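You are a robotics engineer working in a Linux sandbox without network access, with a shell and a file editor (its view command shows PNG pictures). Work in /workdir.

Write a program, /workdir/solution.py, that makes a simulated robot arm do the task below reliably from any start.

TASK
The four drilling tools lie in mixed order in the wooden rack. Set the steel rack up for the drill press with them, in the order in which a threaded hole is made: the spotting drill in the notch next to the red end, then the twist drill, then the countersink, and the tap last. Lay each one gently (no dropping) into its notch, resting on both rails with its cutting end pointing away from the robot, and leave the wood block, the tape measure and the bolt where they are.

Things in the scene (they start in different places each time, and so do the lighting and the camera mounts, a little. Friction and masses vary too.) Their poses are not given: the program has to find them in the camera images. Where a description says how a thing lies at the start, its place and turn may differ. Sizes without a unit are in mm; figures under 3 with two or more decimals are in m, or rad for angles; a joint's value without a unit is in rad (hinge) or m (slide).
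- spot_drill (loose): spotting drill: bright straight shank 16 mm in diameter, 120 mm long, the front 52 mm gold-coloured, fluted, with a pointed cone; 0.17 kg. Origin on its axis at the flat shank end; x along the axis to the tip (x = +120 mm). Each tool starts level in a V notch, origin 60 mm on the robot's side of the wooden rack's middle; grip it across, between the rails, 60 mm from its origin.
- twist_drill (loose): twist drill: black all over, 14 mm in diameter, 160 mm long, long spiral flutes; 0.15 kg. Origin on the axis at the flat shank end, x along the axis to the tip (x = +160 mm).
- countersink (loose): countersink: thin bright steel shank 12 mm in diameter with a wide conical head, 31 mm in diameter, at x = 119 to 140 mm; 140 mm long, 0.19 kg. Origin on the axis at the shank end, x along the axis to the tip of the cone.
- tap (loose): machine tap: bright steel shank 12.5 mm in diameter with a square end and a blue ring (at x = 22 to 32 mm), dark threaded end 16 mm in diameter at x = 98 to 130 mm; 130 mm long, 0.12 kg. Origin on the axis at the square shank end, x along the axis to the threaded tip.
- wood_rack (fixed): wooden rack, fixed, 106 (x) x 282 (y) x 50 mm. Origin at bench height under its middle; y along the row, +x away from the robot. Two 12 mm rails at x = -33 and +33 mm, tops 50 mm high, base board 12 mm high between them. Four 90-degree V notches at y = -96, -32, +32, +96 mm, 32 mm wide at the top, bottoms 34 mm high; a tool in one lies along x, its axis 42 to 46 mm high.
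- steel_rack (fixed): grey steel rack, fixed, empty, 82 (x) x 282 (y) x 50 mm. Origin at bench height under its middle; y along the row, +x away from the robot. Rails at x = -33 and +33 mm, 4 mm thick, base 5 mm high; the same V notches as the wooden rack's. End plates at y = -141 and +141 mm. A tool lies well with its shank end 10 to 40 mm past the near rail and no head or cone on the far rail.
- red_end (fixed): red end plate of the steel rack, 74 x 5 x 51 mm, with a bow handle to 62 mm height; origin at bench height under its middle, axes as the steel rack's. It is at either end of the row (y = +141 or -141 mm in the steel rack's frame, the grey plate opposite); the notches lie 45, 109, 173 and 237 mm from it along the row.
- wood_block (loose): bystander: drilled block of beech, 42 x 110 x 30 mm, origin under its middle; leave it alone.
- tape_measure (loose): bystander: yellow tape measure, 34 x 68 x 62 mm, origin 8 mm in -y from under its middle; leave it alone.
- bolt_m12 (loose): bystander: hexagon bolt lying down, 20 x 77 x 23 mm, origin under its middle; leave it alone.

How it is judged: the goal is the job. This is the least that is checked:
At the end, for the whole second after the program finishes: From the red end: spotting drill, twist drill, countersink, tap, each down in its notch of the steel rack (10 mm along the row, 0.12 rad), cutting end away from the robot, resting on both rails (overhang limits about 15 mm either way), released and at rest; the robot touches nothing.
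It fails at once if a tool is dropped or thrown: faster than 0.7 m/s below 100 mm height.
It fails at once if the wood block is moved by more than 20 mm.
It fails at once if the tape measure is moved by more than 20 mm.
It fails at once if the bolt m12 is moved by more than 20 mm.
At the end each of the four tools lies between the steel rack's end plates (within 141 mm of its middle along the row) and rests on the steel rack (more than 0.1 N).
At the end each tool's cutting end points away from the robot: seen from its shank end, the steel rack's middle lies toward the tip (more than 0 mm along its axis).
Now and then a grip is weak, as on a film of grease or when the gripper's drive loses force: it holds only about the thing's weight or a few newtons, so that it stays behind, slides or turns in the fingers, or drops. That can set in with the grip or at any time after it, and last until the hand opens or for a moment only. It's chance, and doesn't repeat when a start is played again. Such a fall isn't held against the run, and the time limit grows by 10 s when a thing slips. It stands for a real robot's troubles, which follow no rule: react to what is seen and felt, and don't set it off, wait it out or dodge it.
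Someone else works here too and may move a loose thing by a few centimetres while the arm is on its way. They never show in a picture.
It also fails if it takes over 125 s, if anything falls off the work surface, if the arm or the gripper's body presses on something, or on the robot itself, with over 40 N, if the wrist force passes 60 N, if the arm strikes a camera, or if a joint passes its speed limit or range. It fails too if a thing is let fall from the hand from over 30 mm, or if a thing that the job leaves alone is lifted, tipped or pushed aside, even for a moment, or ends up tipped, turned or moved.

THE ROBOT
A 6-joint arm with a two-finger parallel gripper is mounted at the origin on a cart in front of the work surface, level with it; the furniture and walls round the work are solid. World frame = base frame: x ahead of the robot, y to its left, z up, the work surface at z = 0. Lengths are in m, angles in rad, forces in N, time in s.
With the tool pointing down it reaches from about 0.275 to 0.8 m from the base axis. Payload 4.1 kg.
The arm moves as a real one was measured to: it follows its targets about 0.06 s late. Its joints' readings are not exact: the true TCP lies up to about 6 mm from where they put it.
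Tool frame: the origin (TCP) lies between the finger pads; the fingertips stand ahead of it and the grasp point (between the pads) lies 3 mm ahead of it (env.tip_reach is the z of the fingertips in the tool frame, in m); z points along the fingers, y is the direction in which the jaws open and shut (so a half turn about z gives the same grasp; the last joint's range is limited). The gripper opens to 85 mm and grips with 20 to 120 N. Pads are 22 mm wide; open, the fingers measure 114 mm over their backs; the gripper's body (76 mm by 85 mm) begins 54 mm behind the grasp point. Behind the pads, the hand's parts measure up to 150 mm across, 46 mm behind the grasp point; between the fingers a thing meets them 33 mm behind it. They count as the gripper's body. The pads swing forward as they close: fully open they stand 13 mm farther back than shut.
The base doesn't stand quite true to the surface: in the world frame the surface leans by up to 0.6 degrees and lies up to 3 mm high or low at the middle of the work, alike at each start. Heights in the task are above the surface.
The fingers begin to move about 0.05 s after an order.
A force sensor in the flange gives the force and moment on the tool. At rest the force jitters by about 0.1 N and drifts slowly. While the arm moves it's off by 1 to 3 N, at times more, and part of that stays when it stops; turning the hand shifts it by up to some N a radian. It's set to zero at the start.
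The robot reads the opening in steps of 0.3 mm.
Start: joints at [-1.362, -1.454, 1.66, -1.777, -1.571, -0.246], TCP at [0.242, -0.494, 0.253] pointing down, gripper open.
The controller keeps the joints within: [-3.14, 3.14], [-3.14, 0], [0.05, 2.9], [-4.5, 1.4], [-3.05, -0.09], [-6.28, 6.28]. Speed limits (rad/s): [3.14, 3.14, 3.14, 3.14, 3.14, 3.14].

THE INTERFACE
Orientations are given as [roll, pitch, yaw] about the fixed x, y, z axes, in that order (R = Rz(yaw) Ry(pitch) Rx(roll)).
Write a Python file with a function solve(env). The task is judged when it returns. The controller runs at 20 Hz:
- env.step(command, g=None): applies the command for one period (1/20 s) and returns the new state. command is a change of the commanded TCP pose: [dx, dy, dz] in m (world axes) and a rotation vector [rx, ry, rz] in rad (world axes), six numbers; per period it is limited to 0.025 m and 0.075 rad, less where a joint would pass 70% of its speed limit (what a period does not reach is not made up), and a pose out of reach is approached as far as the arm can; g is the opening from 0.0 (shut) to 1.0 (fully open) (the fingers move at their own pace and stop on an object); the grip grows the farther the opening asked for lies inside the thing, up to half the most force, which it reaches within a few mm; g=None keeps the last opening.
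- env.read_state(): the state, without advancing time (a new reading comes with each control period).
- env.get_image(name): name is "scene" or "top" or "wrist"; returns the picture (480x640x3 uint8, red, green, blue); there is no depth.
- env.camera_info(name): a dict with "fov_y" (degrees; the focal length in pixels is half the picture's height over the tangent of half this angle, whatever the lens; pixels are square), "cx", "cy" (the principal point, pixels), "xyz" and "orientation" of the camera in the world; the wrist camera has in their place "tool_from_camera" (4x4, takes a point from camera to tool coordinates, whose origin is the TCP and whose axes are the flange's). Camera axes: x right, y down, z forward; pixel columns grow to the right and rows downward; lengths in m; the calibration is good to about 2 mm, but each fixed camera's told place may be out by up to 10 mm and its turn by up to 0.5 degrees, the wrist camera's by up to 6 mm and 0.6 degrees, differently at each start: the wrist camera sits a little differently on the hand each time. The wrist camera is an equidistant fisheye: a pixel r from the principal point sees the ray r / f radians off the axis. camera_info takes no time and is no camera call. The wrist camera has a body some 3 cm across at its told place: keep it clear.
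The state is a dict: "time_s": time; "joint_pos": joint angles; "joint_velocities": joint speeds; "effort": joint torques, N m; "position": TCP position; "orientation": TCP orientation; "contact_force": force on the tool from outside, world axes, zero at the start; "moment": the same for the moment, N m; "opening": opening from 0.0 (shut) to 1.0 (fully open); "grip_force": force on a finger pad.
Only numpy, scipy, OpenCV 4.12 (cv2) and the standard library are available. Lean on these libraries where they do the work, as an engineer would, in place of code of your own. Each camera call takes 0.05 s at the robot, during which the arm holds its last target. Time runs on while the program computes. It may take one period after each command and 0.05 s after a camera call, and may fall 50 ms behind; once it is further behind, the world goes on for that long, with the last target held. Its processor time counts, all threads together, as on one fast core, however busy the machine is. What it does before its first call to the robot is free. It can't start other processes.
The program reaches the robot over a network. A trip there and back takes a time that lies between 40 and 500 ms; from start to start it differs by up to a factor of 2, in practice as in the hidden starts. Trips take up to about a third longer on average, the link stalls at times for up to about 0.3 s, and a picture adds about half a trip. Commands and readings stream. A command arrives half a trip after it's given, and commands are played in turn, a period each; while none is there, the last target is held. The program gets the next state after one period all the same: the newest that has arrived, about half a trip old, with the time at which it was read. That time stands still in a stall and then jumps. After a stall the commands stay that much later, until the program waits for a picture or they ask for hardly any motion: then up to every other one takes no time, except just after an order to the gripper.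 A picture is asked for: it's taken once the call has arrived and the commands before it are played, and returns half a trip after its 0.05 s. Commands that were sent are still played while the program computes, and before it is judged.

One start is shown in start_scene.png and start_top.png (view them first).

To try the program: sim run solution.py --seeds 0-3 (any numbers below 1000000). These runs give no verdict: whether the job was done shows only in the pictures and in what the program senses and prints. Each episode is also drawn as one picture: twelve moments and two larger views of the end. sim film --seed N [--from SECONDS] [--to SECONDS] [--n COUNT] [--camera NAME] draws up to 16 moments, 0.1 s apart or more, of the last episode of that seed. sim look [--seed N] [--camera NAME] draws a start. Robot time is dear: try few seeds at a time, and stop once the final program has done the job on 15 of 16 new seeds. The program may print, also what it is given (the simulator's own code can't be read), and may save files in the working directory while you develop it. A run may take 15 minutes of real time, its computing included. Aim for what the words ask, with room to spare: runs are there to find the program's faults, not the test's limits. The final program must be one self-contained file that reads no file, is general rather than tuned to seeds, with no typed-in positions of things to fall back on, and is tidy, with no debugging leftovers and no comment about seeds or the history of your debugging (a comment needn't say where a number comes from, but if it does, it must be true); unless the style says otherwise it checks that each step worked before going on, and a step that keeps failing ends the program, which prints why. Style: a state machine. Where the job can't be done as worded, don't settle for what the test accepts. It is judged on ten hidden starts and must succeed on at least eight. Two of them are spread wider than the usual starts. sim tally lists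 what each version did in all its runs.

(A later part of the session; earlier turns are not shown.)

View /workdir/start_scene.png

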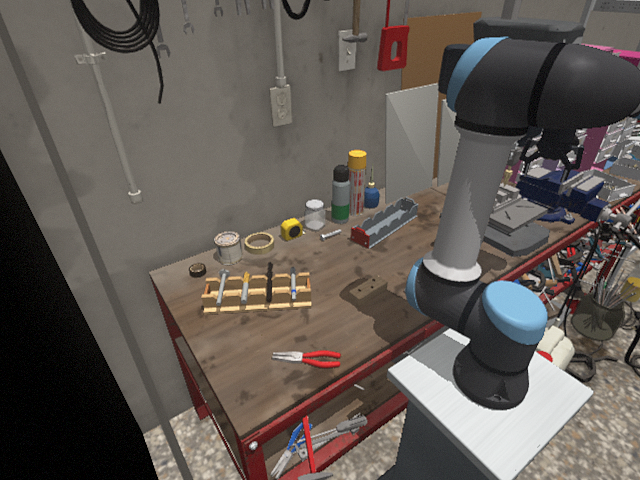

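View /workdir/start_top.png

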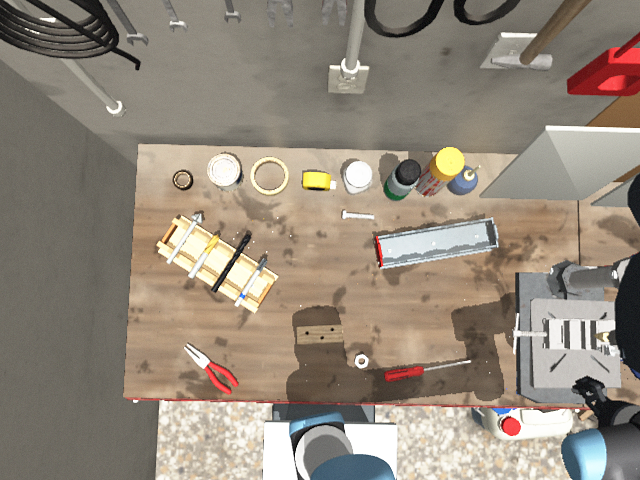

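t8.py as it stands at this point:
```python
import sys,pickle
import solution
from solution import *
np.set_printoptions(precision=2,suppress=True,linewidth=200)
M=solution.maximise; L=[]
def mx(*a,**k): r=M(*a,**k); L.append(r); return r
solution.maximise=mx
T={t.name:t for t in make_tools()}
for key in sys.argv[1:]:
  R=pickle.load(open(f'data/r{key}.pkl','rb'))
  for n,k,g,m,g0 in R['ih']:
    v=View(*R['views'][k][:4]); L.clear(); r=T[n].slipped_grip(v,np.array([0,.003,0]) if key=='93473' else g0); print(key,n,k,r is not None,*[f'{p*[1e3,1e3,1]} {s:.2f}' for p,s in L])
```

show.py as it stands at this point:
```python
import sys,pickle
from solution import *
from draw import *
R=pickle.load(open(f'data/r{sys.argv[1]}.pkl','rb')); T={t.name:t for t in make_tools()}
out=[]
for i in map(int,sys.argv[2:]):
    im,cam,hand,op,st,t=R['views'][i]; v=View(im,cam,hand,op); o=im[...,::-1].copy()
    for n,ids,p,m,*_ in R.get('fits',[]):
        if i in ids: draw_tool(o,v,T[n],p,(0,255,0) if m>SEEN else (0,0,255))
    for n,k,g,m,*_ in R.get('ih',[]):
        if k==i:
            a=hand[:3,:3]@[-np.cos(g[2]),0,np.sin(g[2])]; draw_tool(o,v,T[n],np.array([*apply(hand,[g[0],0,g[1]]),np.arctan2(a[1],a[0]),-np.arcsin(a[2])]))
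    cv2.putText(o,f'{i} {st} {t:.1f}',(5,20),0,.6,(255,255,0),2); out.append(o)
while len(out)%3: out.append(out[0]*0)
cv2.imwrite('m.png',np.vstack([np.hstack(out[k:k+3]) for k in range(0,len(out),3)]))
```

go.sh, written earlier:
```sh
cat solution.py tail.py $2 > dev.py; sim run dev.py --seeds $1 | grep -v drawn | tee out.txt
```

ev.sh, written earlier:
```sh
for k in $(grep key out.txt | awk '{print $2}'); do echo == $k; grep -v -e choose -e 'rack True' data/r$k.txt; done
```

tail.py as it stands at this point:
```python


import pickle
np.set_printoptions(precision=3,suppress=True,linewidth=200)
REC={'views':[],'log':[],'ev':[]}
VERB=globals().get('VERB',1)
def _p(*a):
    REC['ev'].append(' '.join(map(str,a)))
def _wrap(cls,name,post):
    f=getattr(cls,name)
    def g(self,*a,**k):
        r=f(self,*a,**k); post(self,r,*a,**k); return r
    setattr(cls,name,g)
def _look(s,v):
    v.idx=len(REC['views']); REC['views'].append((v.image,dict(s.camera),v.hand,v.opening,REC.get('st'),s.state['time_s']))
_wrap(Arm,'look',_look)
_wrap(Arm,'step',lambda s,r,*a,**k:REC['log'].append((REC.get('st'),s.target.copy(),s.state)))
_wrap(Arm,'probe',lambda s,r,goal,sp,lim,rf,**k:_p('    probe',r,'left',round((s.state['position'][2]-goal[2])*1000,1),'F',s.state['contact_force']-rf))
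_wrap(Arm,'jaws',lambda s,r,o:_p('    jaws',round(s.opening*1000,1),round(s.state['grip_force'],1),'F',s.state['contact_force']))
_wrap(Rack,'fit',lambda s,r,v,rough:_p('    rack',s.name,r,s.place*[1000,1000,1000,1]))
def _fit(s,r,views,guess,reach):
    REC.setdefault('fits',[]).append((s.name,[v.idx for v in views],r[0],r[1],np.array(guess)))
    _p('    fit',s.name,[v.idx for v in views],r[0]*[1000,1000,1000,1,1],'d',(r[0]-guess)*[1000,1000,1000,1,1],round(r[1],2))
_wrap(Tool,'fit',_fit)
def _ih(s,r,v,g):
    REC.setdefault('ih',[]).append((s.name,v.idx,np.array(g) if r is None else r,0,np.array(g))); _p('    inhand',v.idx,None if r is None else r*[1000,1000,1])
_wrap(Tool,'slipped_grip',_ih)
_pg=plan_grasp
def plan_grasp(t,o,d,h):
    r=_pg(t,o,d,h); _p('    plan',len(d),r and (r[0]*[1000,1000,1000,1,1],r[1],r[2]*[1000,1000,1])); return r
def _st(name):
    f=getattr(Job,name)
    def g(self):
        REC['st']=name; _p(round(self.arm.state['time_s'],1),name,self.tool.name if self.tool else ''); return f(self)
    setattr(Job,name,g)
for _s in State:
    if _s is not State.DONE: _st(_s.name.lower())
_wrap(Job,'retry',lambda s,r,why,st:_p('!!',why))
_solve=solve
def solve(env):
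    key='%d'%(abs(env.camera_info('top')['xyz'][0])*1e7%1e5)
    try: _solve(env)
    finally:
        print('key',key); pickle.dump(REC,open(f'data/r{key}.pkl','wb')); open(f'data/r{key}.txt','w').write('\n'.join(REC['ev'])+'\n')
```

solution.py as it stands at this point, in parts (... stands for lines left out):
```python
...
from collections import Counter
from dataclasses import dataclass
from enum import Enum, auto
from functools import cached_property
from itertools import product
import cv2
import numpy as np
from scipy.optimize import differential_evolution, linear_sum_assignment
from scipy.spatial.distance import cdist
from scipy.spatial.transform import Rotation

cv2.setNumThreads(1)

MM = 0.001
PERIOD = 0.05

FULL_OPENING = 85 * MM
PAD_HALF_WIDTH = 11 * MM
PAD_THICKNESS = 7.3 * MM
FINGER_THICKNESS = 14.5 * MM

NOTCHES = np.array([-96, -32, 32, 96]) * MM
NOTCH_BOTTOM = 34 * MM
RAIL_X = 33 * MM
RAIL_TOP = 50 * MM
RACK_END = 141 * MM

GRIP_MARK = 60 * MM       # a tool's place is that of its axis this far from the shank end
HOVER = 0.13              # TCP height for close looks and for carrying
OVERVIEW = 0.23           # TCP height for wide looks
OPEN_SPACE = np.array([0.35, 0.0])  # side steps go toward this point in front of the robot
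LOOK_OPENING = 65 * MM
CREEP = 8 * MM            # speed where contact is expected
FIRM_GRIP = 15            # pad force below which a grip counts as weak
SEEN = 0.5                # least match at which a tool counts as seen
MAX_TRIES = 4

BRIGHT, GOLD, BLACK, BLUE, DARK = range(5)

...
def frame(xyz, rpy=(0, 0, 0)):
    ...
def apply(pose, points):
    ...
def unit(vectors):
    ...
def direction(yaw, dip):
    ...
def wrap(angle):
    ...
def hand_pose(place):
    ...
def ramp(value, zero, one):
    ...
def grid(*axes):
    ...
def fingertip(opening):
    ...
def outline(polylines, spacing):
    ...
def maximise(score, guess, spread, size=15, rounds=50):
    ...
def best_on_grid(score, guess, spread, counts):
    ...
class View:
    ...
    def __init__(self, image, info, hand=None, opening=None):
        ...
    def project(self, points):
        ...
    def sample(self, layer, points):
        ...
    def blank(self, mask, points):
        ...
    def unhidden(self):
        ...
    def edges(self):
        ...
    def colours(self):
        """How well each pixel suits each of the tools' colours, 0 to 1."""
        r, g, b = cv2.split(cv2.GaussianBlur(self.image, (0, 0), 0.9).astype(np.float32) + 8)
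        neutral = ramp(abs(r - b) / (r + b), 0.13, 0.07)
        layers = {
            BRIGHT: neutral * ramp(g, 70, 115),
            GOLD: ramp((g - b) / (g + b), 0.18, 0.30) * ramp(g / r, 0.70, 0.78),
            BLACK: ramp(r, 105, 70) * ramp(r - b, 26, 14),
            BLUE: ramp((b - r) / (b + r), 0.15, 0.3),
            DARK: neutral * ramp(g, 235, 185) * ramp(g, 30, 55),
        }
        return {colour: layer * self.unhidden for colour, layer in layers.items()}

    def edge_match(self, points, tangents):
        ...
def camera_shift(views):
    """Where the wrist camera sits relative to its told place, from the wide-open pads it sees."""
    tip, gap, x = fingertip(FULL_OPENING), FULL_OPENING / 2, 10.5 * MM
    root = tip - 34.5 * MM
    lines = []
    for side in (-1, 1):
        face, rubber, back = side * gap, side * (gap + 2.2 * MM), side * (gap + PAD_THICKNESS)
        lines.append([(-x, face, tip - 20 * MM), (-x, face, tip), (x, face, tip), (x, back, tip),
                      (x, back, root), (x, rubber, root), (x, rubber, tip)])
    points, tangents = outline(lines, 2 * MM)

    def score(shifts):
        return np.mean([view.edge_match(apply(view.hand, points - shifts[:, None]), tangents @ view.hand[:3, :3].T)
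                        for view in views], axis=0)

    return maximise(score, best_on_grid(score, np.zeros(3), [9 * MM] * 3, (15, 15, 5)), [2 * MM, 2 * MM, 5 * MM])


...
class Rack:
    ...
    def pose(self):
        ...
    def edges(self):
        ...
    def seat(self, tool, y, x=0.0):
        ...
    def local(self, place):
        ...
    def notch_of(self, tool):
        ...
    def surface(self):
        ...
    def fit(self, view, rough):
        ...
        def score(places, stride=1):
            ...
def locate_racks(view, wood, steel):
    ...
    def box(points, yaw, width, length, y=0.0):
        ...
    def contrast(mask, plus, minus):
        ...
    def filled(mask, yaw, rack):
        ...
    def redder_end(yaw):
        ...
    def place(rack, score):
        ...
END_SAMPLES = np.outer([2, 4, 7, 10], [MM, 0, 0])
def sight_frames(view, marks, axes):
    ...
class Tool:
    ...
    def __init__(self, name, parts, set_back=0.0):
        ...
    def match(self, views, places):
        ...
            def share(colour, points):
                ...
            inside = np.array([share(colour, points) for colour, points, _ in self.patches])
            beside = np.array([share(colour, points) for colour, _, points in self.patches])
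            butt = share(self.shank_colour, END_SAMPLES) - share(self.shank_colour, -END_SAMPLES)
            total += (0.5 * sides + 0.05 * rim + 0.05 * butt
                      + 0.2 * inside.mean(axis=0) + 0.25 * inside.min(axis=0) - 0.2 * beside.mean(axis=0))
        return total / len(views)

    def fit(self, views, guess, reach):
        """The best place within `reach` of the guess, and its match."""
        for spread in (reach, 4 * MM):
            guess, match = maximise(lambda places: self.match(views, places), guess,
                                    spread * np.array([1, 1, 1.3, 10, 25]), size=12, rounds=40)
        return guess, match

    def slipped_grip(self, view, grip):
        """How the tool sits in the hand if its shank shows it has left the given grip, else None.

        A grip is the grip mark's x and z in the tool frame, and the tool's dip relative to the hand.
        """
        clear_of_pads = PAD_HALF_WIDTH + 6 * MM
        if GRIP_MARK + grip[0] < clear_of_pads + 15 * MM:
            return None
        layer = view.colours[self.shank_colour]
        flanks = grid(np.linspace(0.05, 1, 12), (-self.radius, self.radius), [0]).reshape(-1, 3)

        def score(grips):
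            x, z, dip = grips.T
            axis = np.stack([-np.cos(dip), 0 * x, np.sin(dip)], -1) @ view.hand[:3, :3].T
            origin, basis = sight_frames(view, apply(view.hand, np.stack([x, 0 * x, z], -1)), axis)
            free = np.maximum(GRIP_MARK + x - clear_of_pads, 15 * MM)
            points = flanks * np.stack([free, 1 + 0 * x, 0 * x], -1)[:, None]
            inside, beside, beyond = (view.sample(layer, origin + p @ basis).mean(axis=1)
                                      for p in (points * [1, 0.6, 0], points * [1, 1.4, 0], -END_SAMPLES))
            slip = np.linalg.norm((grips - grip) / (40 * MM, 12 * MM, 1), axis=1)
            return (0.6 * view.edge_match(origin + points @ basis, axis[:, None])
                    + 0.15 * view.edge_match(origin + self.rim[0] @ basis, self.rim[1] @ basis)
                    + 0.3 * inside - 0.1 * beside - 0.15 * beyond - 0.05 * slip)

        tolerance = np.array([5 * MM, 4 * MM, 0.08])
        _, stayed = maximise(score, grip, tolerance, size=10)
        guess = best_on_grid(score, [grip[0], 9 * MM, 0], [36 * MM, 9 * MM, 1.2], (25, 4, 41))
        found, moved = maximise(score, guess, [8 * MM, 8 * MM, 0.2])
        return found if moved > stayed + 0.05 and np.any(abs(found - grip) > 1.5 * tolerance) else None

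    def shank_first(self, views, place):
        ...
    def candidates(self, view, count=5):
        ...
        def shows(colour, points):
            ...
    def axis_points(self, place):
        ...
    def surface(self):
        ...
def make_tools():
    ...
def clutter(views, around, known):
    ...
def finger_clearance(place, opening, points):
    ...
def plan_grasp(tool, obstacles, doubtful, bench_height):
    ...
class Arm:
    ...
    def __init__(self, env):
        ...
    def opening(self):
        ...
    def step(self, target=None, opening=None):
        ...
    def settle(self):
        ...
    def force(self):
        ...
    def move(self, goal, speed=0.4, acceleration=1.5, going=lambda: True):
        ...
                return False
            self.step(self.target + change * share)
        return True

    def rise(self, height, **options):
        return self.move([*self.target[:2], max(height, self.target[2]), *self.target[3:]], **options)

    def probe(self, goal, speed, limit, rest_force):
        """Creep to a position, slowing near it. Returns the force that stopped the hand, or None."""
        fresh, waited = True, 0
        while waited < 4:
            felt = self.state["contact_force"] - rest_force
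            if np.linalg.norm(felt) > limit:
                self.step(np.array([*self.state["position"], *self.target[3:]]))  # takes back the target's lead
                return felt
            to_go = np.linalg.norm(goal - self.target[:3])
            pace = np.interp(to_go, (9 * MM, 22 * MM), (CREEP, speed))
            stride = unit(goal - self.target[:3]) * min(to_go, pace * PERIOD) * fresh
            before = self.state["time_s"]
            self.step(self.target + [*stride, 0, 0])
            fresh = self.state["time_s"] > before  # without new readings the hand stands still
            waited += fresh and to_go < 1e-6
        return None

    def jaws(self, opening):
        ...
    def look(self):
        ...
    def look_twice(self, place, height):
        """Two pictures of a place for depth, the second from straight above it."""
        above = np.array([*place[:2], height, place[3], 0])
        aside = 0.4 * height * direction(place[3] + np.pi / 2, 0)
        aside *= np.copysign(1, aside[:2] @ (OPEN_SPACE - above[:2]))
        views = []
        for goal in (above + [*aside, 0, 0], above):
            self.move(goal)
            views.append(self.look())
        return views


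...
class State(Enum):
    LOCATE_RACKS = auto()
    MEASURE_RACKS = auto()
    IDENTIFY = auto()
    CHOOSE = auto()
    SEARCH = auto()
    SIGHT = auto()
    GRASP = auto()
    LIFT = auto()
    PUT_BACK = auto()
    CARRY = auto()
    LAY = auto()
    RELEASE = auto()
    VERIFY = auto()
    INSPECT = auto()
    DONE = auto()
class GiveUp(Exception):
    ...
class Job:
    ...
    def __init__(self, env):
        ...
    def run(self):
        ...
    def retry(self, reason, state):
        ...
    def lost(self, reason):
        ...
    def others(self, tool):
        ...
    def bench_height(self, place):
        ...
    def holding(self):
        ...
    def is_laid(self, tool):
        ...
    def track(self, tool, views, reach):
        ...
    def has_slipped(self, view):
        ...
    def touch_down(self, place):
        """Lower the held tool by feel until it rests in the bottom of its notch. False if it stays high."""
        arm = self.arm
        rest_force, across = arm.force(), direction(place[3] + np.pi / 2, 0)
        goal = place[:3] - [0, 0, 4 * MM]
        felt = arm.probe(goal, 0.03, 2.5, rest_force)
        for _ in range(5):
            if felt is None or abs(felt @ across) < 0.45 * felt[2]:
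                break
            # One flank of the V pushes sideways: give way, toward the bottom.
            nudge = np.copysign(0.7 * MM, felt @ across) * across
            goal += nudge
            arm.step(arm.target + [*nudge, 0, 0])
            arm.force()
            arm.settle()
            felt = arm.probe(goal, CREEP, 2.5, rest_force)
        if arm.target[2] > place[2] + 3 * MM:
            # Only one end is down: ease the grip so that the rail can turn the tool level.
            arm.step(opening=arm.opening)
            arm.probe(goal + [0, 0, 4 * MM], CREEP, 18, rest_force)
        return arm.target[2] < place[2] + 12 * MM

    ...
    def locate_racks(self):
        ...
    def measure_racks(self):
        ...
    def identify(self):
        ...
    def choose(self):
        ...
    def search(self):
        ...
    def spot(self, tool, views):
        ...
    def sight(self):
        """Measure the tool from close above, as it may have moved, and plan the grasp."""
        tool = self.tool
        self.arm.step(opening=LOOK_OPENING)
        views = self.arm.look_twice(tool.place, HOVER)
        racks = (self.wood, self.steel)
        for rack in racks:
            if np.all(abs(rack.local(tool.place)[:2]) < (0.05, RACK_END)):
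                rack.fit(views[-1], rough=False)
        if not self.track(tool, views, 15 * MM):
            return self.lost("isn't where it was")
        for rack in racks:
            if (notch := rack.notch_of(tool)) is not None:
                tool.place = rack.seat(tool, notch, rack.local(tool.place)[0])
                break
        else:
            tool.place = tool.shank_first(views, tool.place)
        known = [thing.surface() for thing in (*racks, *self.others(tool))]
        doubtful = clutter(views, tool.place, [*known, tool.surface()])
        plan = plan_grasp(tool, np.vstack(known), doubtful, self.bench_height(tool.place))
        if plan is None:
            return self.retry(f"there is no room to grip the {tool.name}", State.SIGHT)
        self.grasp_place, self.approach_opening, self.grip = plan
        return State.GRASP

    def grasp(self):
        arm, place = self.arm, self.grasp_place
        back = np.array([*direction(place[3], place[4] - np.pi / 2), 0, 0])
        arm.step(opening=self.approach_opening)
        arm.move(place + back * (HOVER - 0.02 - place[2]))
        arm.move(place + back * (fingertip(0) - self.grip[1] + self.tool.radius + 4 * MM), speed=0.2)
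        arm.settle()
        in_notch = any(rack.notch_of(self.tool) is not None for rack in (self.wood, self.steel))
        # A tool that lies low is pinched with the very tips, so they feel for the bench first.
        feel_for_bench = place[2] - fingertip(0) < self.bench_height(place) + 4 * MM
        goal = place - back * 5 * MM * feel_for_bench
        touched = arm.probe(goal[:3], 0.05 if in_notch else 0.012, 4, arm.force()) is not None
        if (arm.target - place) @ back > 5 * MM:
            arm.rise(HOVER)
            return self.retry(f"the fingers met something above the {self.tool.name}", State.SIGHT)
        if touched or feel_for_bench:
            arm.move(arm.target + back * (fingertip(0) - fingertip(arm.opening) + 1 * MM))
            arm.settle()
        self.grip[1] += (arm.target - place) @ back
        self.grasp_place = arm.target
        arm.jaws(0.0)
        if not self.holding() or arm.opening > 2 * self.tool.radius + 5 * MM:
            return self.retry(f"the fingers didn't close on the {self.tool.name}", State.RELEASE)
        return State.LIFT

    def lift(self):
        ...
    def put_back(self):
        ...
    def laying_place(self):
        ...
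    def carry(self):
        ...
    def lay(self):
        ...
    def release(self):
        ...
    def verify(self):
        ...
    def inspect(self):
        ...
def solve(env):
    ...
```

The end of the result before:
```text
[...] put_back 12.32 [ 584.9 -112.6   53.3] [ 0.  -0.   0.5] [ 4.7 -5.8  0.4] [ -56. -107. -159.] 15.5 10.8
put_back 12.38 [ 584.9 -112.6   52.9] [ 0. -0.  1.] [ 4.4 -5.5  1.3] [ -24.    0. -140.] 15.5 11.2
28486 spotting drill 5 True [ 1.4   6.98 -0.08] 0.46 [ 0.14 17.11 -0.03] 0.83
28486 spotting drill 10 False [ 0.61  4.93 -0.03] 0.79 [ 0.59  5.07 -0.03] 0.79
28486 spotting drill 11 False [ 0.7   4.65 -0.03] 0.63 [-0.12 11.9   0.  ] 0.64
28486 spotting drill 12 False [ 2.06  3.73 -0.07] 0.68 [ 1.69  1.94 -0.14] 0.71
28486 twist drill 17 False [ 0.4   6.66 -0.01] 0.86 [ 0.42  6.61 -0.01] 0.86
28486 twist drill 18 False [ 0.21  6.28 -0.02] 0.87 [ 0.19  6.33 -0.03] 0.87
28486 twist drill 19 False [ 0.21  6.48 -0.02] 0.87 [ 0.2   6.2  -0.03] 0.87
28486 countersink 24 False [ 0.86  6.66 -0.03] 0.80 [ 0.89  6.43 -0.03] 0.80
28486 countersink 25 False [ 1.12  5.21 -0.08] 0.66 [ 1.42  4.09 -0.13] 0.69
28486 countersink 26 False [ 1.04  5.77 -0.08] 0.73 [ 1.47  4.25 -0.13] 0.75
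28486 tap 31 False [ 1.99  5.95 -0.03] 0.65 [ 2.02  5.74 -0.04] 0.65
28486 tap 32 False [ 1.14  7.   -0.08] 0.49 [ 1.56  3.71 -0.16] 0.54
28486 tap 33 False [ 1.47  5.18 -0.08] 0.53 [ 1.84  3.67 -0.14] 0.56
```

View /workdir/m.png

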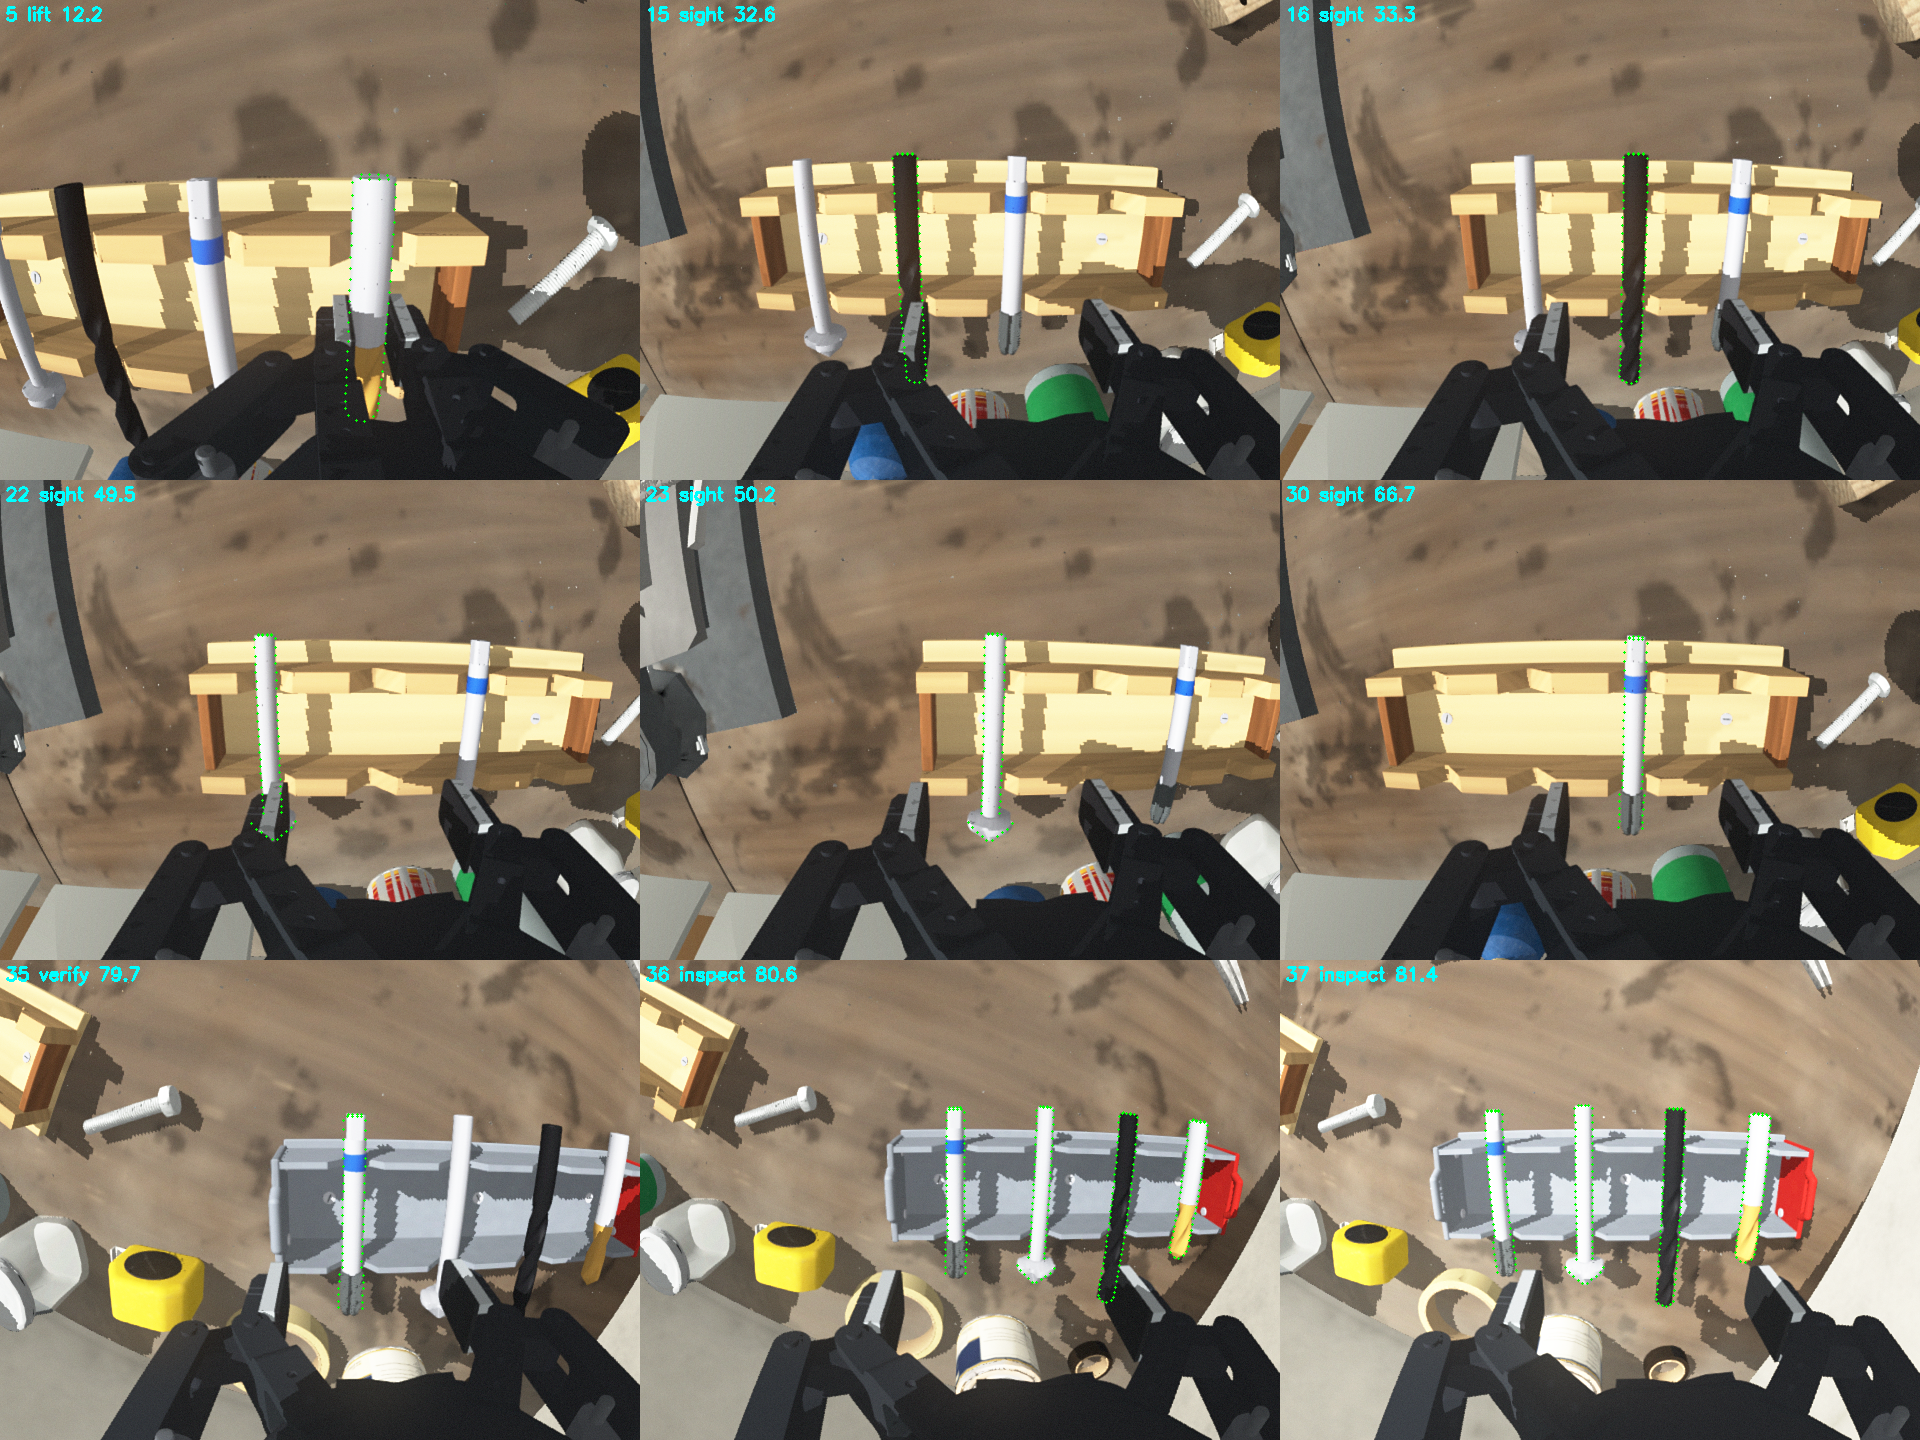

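```bash
cd /workdir; python3 - <<'E'
s=open('solution.py').read()
def rep(a,b):
    global s
    assert a in s,a
    s=s.replace(a,b)
rep("LOOK_OPENING = 65 * MM\n","");rep("LOOK_OPENING","FULL_OPENING")
rep("aside = 0.4 * height","aside = 0.32 * height")
rep("BLACK: ramp(r, 105, 70) * ramp(r - b, 26, 14),","BLACK: 0.5 * ramp(g, 100, 60) * ramp(r - b, 24, 12) + 0.5 * ramp(g, 110, 65) * ramp(r - b, 48, 30),")
a=s.index("        total = 0\n"); b=s.index("    def fit(self, views")
s=s[:a]+'''        shape, colour = zip(*(self.evidence(view, *sight_frames(view, places[:, :3], axis)) for view in views))
        parts = np.max(colour, axis=0)  # a part may be hidden in one view
        return np.mean(shape, axis=0) + 0.2 * parts.mean(axis=0) + 0.25 * parts.min(axis=0)

    def evidence(self, view, origin, basis):
        """Per pose, how well the outline stands out in one view, and how well each part has its colour."""
        def share(colour, points):
            return view.sample(view.colours[colour], origin + points @ basis).mean(axis=1)

        sides, rim = (view.edge_match(origin + points @ basis, tangents @ basis)
                      for points, tangents in (self.sides, self.rim))
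        butt = share(self.shank_colour, END_SAMPLES) - share(self.shank_colour, -END_SAMPLES)
        spill = np.mean([share(colour, beside) for colour, _, beside in self.patches], axis=0)
        return (0.5 * sides + 0.05 * rim + 0.05 * butt - 0.2 * spill,
                [share(colour, inside) for colour, inside, _ in self.patches])

'''+s[b:]
rep("tolerance = np.array([5 * MM, 4 * MM, 0.08])","tolerance = np.array([5 * MM, 5 * MM, 0.13])")
rep("def probe(self, goal, speed, limit, rest_force):","def probe(self, goal, speed, limit, rest_force, final_speed=CREEP):")
rep("(CREEP, speed))","(final_speed, speed))")
rep('''        touched = arm.probe(goal[:3], 0.05 if in_notch else 0.012, 4, arm.force()) is not None''','''        speed, final_speed = (0.05, 0.04) if in_notch else (0.012, CREEP)
        touched = arm.probe(goal[:3], speed, 4, arm.force(), final_speed) is not None''')
rep('''        for _ in range(5):
            if felt is None or abs(felt @ across) < 0.45 * felt[2]:
                break
''','''        nudge = np.zeros(3)
        for _ in range(8):
            if felt is None or abs(felt @ across) < 0.45 * felt[2] or felt @ nudge < 0:
                break
''')
open('solution.py','w').write(s)
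E
sh go.sh 100-105; sh ev.sh | grep -e == -e fit -e '!!' | awk '/fit/{printf "%s:%s ",substr($2,1,2),$NF;next}{print "\n"$0}'
```

```text
seed 100: stopped at 9.41 s: the program stopped with an error, or used up its computing time (9.41 s, 0.92 s of it while the program computed)
  peaks (forces smoothed over 0.04 s; joint_speed as a share of its limit): {'wrist_N': 2.02, 'joint_speed': 0.63}
  printed:
    Traceback (most recent call last):
      File "/workdir/dev.py", line 1017, in solve
        try: _solve(env)
             ~~~~~~^^^^^
      File "/workdir/dev.py", line 972, in solve
        Job(env).run()
        ~~~~~~~~~~~~^^
      File "/workdir/dev.py", line 693, in run
        state = getattr(self, state.name.lower())()
      File "/workdir/dev.py", line 1009, in g
        REC['st']=name; _p(round(self.arm.state['time_s'],1),name,self.tool.name if self.tool else ''); return f(self)
                                                                                                               ~^^^^^^
      File "/workdir/dev.py", line 874, in grasp
        touched = arm.probe(goal[:3], speed, 4, arm.force(), final_speed) is not None
                  ~~~~~~~~~^^^^^^^^^^^^^^^^^^^^^^^^^^^^^^^^^^^^^^^^^^^^^^
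      File "/workdir/dev.py", line 987, in g
        r=f(self,*a,**k); post(self,r,*a,**k); return r
                          ~~~~^^^^^^^^^^^^^^^
    TypeError: <lambda>() takes 6 positional arguments but 7 were given
    key 54171
seed 101: stopped at 9.16 s: the program stopped with an error, or used up its computing time (9.16 s, 0.86 s of it while the program computed)
  peaks (forces smoothed over 0.04 s; joint_speed as a share of its limit): {'wrist_N': 5.99, 'joint_speed': 0.66}
  printed:
    Traceback (most recent call last):
      File "/workdir/dev.py", line 1017, in solve
        try: _solve(env)
             ~~~~~~^^^^^
      File "/workdir/dev.py", line 972, in solve
        Job(env).run()
        ~~~~~~~~~~~~^^
      File "/workdir/dev.py", line 693, in run
        state = getattr(self, state.name.lower())()
      File "/workdir/dev.py", line 1009, in g
        REC['st']=name; _p(round(self.arm.state['time_s'],1),name,self.tool.name if self.tool else ''); return f(self)
                                                                                                               ~^^^^^^
      File "/workdir/dev.py", line 874, in grasp
        touched = arm.probe(goal[:3], speed, 4, arm.force(), final_speed) is not None
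                  ~~~~~~~~~^^^^^^^^^^^^^^^^^^^^^^^^^^^^^^^^^^^^^^^^^^^^^^
      File "/workdir/dev.py", line 987, in g
        r=f(self,*a,**k); post(self,r,*a,**k); return r
                          ~~~~^^^^^^^^^^^^^^^
    TypeError: <lambda>() takes 6 positional arguments but 7 were given
    key 45510
seed 102: stopped at 9.35 s: the program stopped with an error, or used up its computing time (9.35 s, 0.92 s of it while the program computed)
  peaks (forces smoothed over 0.04 s; joint_speed as a share of its limit): {'wrist_N': 5.39, 'joint_speed': 0.54}
  printed:
    Traceback (most recent call last):
      File "/workdir/dev.py", line 1017, in solve
        try: _solve(env)
             ~~~~~~^^^^^
      File "/workdir/dev.py", line 972, in solve
        Job(env).run()
        ~~~~~~~~~~~~^^
      File "/workdir/dev.py", line 693, in run
        state = getattr(self, state.name.lower())()
      File "/workdir/dev.py", line 1009, in g
        REC['st']=name; _p(round(self.arm.state['time_s'],1),name,self.tool.name if self.tool else ''); return f(self)
                                                                                                               ~^^^^^^
      File "/workdir/dev.py", line 874, in grasp
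        touched = arm.probe(goal[:3], speed, 4, arm.force(), final_speed) is not None
                  ~~~~~~~~~^^^^^^^^^^^^^^^^^^^^^^^^^^^^^^^^^^^^^^^^^^^^^^
      File "/workdir/dev.py", line 987, in g
        r=f(self,*a,**k); post(self,r,*a,**k); return r
                          ~~~~^^^^^^^^^^^^^^^
    TypeError: <lambda>() takes 6 positional arguments but 7 were given
    key 39598
seed 103: stopped at 9.23 s: the program stopped with an error, or used up its computing time (9.23 s, 0.93 s of it while the program computed)
  peaks (forces smoothed over 0.04 s; joint_speed as a share of its limit): {'wrist_N': 2.04, 'joint_speed': 0.68}
  printed:
    Traceback (most recent call last):
      File "/workdir/dev.py", line 1017, in solve
        try: _solve(env)
             ~~~~~~^^^^^
      File "/workdir/dev.py", line 972, in solve
        Job(env).run()
        ~~~~~~~~~~~~^^
      File "/workdir/dev.py", line 693, in run
        state = getattr(self, state.name.lower())()
      File "/workdir/dev.py", line 1009, in g
        REC['st']=name; _p(round(self.arm.state['time_s'],1),name,self.tool.name if self.tool else ''); return f(self)
                                                                                                               ~^^^^^^
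      File "/workdir/dev.py", line 874, in grasp
        touched = arm.probe(goal[:3], speed, 4, arm.force(), final_speed) is not None
                  ~~~~~~~~~^^^^^^^^^^^^^^^^^^^^^^^^^^^^^^^^^^^^^^^^^^^^^^
      File "/workdir/dev.py", line 987, in g
        r=f(self,*a,**k); post(self,r,*a,**k); return r
                          ~~~~^^^^^^^^^^^^^^^
    TypeError: <lambda>() takes 6 positional arguments but 7 were given
    key 12415
seed 104: stopped at 9.15 s: the program stopped with an error, or used up its computing time (9.15 s, 0.78 s of it while the program computed)
  peaks (forces smoothed over 0.04 s; joint_speed as a share of its limit): {'wrist_N': 2.01, 'joint_speed': 0.54}
  printed:
    Traceback (most recent call last):
      File "/workdir/dev.py", line 1017, in solve
        try: _solve(env)
             ~~~~~~^^^^^
      File "/workdir/dev.py", line 972, in solve
        Job(env).run()
        ~~~~~~~~~~~~^^
      File "/workdir/dev.py", line 693, in run
        state = getattr(self, state.name.lower())()
      File "/workdir/dev.py", line 1009, in g
        REC['st']=name; _p(round(self.arm.state['time_s'],1),name,self.tool.name if self.tool else ''); return f(self)
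                                                                                                               ~^^^^^^
      File "/workdir/dev.py", line 874, in grasp
        touched = arm.probe(goal[:3], speed, 4, arm.force(), final_speed) is not None
                  ~~~~~~~~~^^^^^^^^^^^^^^^^^^^^^^^^^^^^^^^^^^^^^^^^^^^^^^
      File "/workdir/dev.py", line 987, in g
        r=f(self,*a,**k); post(self,r,*a,**k); return r
                          ~~~~^^^^^^^^^^^^^^^
    TypeError: <lambda>() takes 6 positional arguments but 7 were given
    key 8349
seed 105: stopped at 9.08 s: the program stopped with an error, or used up its computing time (9.08 s, 0.74 s of it while the program computed)
  peaks (forces smoothed over 0.04 s; joint_speed as a share of its limit): {'wrist_N': 2.01, 'joint_speed': 0.55}
  printed:
    Traceback (most recent call last):
      File "/workdir/dev.py", line 1017, in solve
        try: _solve(env)
             ~~~~~~^^^^^
      File "/workdir/dev.py", line 972, in solve
        Job(env).run()
        ~~~~~~~~~~~~^^
      File "/workdir/dev.py", line 693, in run
        state = getattr(self, state.name.lower())()
      File "/workdir/dev.py", line 1009, in g
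        REC['st']=name; _p(round(self.arm.state['time_s'],1),name,self.tool.name if self.tool else ''); return f(self)
                                                                                                               ~^^^^^^
      File "/workdir/dev.py", line 874, in grasp
        touched = arm.probe(goal[:3], speed, 4, arm.force(), final_speed) is not None
                  ~~~~~~~~~^^^^^^^^^^^^^^^^^^^^^^^^^^^^^^^^^^^^^^^^^^^^^^
      File "/workdir/dev.py", line 987, in g
        r=f(self,*a,**k); post(self,r,*a,**k); return r
                          ~~~~^^^^^^^^^^^^^^^
    TypeError: <lambda>() takes 6 positional arguments but 7 were given
    key 50022
6 run

== 54171
sp:0.8 
== 45510
sp:0.84 
== 39598
sp:0.8 
== 12415
sp:0.82 
== 8349
sp:0.82 
== 50022
sp:0.81
```

```bash
cd /workdir; sed -i 's/goal,sp,lim,rf,\*\*k/goal,sp,lim,rf,*a,**k/' tail.py; python3 - <<'E'
import pickle,numpy as np
np.set_printoptions(precision=1,suppress=True,linewidth=200)
for k in (45510,39598):
    R=pickle.load(open(f'data/r{k}.pkl','rb'));L=R['log']
    F=np.array([s['contact_force'] for _,_,s in L]); i=np.linalg.norm(np.diff(F,axis=0),axis=1).argmax()
    for st,t,s in L[i-5:i+6]: print(st,round(s['time_s'],2),t*1000,(s['position']-t[:3])*1000,s['contact_force'])
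    print()
E
sh go.sh 100
```

```text
measure_racks 3.89 [ 517.5  -43.6  230.  -189.5    0. ] [ 8.4 32.9  0.1] [ 3.6 -2.   1.3]
measure_racks 3.94 [ 512.8  -62.3  230.  -193.2    0. ] [ 8.4 32.9  0.1] [ 3.6 -2.7  0.2]
measure_racks 3.97 [ 508.1  -81.1  230.  -196.9    0. ] [10.7 42.3  0.1] [ 2.  -1.9  0. ]
measure_racks 3.97 [ 503.4  -99.9  230.  -200.7    0. ] [15.4 61.1  0.1] [ 2.  -1.9  0. ]
measure_racks 3.97 [ 499.5 -115.7  230.  -203.8    0. ] [19.4 76.9  0.1] [ 2.  -1.9  0. ]
measure_racks 4.14 [ 496.4 -128.   230.  -206.3    0. ] [11.6 46.1 -0. ] [ 4.  -3.9  0.1]
measure_racks 4.19 [ 494.2 -136.8  230.  -208.     0. ] [12.3 49.   0.1] [5.9 3.1 0.2]
measure_racks 4.24 [ 492.9 -142.1  230.  -209.1    0. ] [ 9.9 39.1  0.1] [ 4.3 -3.1  0.2]
measure_racks 4.28 [ 492.4 -143.8  230.  -209.4    0. ] [ 7.1 28.1  0. ] [ 3.1 -4.4 -0.8]
measure_racks 4.34 [ 492.4 -143.8  230.  -209.4    0. ] [ 3.5 14.  -0. ] [ 4.  -3.8 -0.4]
measure_racks 4.39 [ 492.4 -143.8  230.  -209.4    0. ] [ 1.5  5.8 -0. ] [ 3.7 -4.2  0.9]

measure_racks 4.08 [ 461.7  235.   230.  -114.3    0. ] [  7.2 -33.5   0.1] [ 1.4 -1.2  0.3]
measure_racks 4.11 [ 457.7  254.1  230.  -121.9    0. ] [  8.5 -39.9   0.1] [ 2.1 -1.2  0.3]
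measure_racks 4.11 [ 454.3  270.2  230.  -128.3    0. ] [ 12.  -56.    0.1] [ 2.1 -1.2  0.3]
measure_racks 4.11 [ 451.6  282.7  230.  -133.2    0. ] [ 14.6 -68.5   0.1] [ 2.1 -1.2  0.3]
measure_racks 4.28 [ 449.7  291.6  230.  -136.8    0. ] [  7.6 -36.7   0. ] [ 1.2 -1.1  0.8]
measure_racks 4.33 [ 448.6  297.   230.  -138.9    0. ] [  7.4 -35.2  -0.1] [ 2.4 -2.5  0.1]
measure_racks 4.38 [ 448.2  298.8  230.  -139.6    0. ] [  5.2 -24.    0. ] [ 2.2  1.3 -0.5]
measure_racks 4.42 [ 448.2  298.8  230.  -139.6    0. ] [  2.8 -12.8   0.1] [0.8 0.2 0.2]
measure_racks 4.47 [ 448.2  298.8  230.  -139.6    0. ] [ 1. -5.  0.] [1.3 1.7 0.5]
measure_racks 4.53 [ 448.2  298.8  230.  -139.6    0. ] [ 0.1 -1.   0. ] [ 1.1  1.2 -0.2]
measure_racks 4.58 [ 448.2  298.8  230.  -139.6    0. ] [-0.1  0.2 -0. ] [ 0.7  1.  -0.1]

seed 100: ran (60.68 s, 3.07 s of it while the program computed)
  peaks (forces smoothed over 0.04 s; joint_speed as a share of its limit): {'wrist_N': 10.86, 'joint_speed': 0.63}
  printed:
    Done: the four tools lie in the steel rack in working order.
    key 54171
1 run
```

```bash
cd /workdir; cat > sc.sh <<'E'
sh ev.sh | grep -e == -e fit -e '!!' | awk '/fit/{printf "%s:%s ",substr($2,1,2),$NF;next}{print "\n"$0}'
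E
sh go.sh 101-105; sh sc.sh
```

```text
seed 101: ran (59.64 s, 3.02 s of it while the program computed)
  peaks (forces smoothed over 0.04 s; joint_speed as a share of its limit): {'wrist_N': 6.78, 'joint_speed': 0.66}
  printed:
    Done: the four tools lie in the steel rack in working order.
    key 45510
seed 102: ran (65.16 s, 3.06 s of it while the program computed)
  peaks (forces smoothed over 0.04 s; joint_speed as a share of its limit): {'wrist_N': 22.58, 'joint_speed': 0.54}
  printed:
    Done: the four tools lie in the steel rack in working order.
    key 39598
seed 103: ran (61.77 s, 3.32 s of it while the program computed)
  peaks (forces smoothed over 0.04 s; joint_speed as a share of its limit): {'wrist_N': 10.14, 'joint_speed': 0.68}
  printed:
    Done: the four tools lie in the steel rack in working order.
    key 12415
seed 104: ran (62.38 s, 3.12 s of it while the program computed)
  peaks (forces smoothed over 0.04 s; joint_speed as a share of its limit): {'wrist_N': 22.68, 'joint_speed': 0.54}
  printed:
    Done: the four tools lie in the steel rack in working order.
    key 8349
seed 105: ran (65.85 s, 3.02 s of it while the program computed)
  peaks (forces smoothed over 0.04 s; joint_speed as a share of its limit): {'wrist_N': 17.31, 'joint_speed': 0.55}
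  printed:
    Done: the four tools lie in the steel rack in working order.
    key 50022
5 run

== 45510
sp:0.85 sp:0.73 tw:0.9 tw:0.85 co:0.83 co:0.74 ta:0.83 ta:0.72 sp:0.75 tw:0.82 co:0.75 ta:0.74 
== 39598
sp:0.79 sp:0.66 tw:0.89 tw:0.84 co:0.85 co:0.81 ta:0.84 ta:0.73 sp:0.67 tw:0.84 co:0.81 ta:0.75 
== 12415
sp:0.82 sp:0.67 tw:0.81 tw:0.83 co:0.87 co:0.76 ta:0.85 ta:0.73 sp:0.77 tw:0.87 co:0.77 ta:0.72 
== 8349
sp:0.82 sp:0.58 tw:0.73 tw:0.77 co:0.86 co:0.78 ta:0.83 ta:0.7 sp:0.57 tw:0.77 co:0.76 ta:0.78 
== 50022
sp:0.81 sp:0.7 tw:0.87 tw:0.86 co:0.75 co:0.77 ta:0.8 ta:0.72 sp:0.71 tw:0.86 co:0.77 ta:0.74
```

```bash
cd /workdir; grep -e probe -e jaws -e '^[0-9]' data/r39598.txt data/r8349.txt -h | grep -v -e choose -e 'probe None' -e ' 0.0 F' -e verify -e sight -e lift; python3 t8.py 45510 39598 12415 8349 50022 54171 | awk '{print}' | sed 's/ drill//' | python3 -c "
import sys,re
for l in sys.stdin:
    a,b=map(float,re.findall(r'\] ([\d.]+)',l))
    if b>a+.005 or a<.5: print(l,end='')"; python3 show.py 8349 8 9 15 16 31 32
```

View /workdir/m.png

```text
0.0 locate_racks 
1.1 measure_racks 
4.7 identify 
7.2 grasp spotting drill
    jaws 14.2 58.3 F [-0.516 -4.997  3.195]
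10.1 carry spotting drill
14.1 lay spotting drill
    probe [ 0.427 -2.059  3.067] left 2.5 F [-1.109 -0.898  6.768]
    probe [-0.699  3.779  3.592] left 2.7 F [-0.856  3.447  3.652]
17.4 release spotting drill
22.4 grasp twist drill
    jaws 12.1 58.3 F [ 0.047 -5.496  3.732]
25.4 carry twist drill
29.3 lay twist drill
    probe [-0.352 -1.694  2.345] left 3.7 F [-0.209 -2.779  3.889]
    probe [-2.062  0.072  6.274] left 3.0 F [-3.679  1.656 11.008]
32.7 release twist drill
37.3 grasp countersink
    jaws 10.1 58.4 F [-0.77  -4.599  3.477]
40.4 carry countersink
43.5 lay countersink
    probe [-0.273 -0.818  2.354] left 6.8 F [-0.507 -1.705  3.638]
    probe [-4.641 -2.682 18.775] left 1.3 F [-5.018 -2.325 19.194]
46.6 release countersink
51.0 grasp tap
    jaws 10.5 58.4 F [-0.546 -2.265  2.568]
53.9 carry tap
56.5 lay tap
    probe [-1.727  2.516  4.383] left 6.9 F [-2.562  3.671  8.758]
    probe [-0.175 -2.335  1.449] left 7.2 F [ 0.113 -1.786  1.342]
    probe [-6.37   2.129 20.288] left 2.4 F [-7.314  3.002 24.232]
59.7 release tap
61.8 inspect tap
0.0 locate_racks 
1.2 measure_racks 
4.6 identify 
7.2 grasp spotting drill
    jaws 14.2 58.4 F [-1.301 -6.149  3.336]
10.2 carry spotting drill
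12.7 lay spotting drill
    probe [-0.406 -3.182  3.917] left 12.7 F [-0.433 -3.33   7.14 ]
    probe [0.364 0.708 2.544] left 13.4 F [0.191 0.845 2.37 ]
    probe [-2.026  2.747 19.253] left 6.4 F [-4.498  4.991 25.783]
15.4 release spotting drill
19.6 grasp twist drill
    jaws 12.1 58.4 F [-1.25  -8.119  4.17 ]
22.6 carry twist drill
25.7 lay twist drill
    probe [-0.609 -1.44   2.242] left 5.2 F [-1.193 -2.028  3.884]
    probe [-0.506  1.345  2.9  ] left 4.7 F [-4.095  3.144 12.439]
28.8 release twist drill
32.9 grasp countersink
    jaws 10.1 58.4 F [-1.891 -3.337  2.549]
35.7 carry countersink
38.5 lay countersink
    probe [-0.769 -2.31   2.291] left 9.7 F [-0.459 -2.74   3.282]
    probe [-0.665  0.616  3.558] left 9.3 F [-0.936  1.24   4.762]
    probe [-5.382  3.471 17.608] left 2.7 F [-5.725  3.653 19.481]
41.7 release countersink
46.4 grasp tap
    jaws 10.5 58.4 F [-1.094 -6.073  3.33 ]
49.3 carry tap
53.1 lay tap
    probe [-0.851 -2.454  2.138] left 0.5 F [-1.321 -2.984  4.635]
    probe [-0.796  1.245  2.34 ] left 0.4 F [-1.624  3.096  8.454]
56.7 release tap
58.8 inspect tap
45510 spotting 5 False [ 2.05  2.47 -0.13] 0.82 [ 2.1   1.63 -0.15] 0.83
45510 countersink 21 False [ 1.16  3.86 -0.04] 0.65 [1.31 7.67 0.02] 0.66
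45510 tap 27 False [ 0.74  3.59 -0.13] 0.50 [ 0.91  2.33 -0.16] 0.52
45510 tap 28 False [ 1.31  7.99 -0.06] 0.45 [ 1.25  8.28 -0.05] 0.45
39598 spotting 5 False [ 3.13  2.99 -0.1 ] 0.80 [ 2.26  6.57 -0.01] 0.82
12415 tap 27 False [ 2.48  2.91 -0.08] 0.48 [ 2.41  3.36 -0.08] 0.48
12415 tap 28 False [ 1.97  2.43 -0.12] 0.45 [ 1.15  5.92 -0.06] 0.45
8349 spotting 6 False [ 2.35  8.   -0.13] 0.56 [ 2.37  6.6  -0.17] 0.59
8349 spotting 7 False [ 2.32  7.99 -0.13] 0.55 [ 2.22  7.52 -0.17] 0.58
8349 countersink 20 False [0.01 3.65 0.01] 0.50 [ 2.33 11.61  0.18] 0.52
8349 tap 26 False [ 3.11 -0.08 -0.13] 0.59 [ 3.55 -2.13 -0.18] 0.61
8349 tap 27 False [ 3.45 -0.59 -0.13] 0.40 [ 3.57 -1.82 -0.18] 0.43
8349 tap 28 False [ 0.46  1.18 -0.07] 0.46 [ 0.53  0.97 -0.07] 0.46
50022 tap 27 False [ 0.11  1.79 -0.13] 0.48 [ 0.15  1.97 -0.13] 0.48
50022 tap 28 False [ 0.33  3.99 -0.06] 0.45 [ 0.32  3.93 -0.07] 0.45
54171 tap 27 False [ 4.91  2.75 -0.03] 0.46 [ 5.23  2.95 -0.01] 0.47
54171 tap 28 False [ 0.62  2.04 -0.06] 0.48 [ 0.62  2.01 -0.07] 0.48
```

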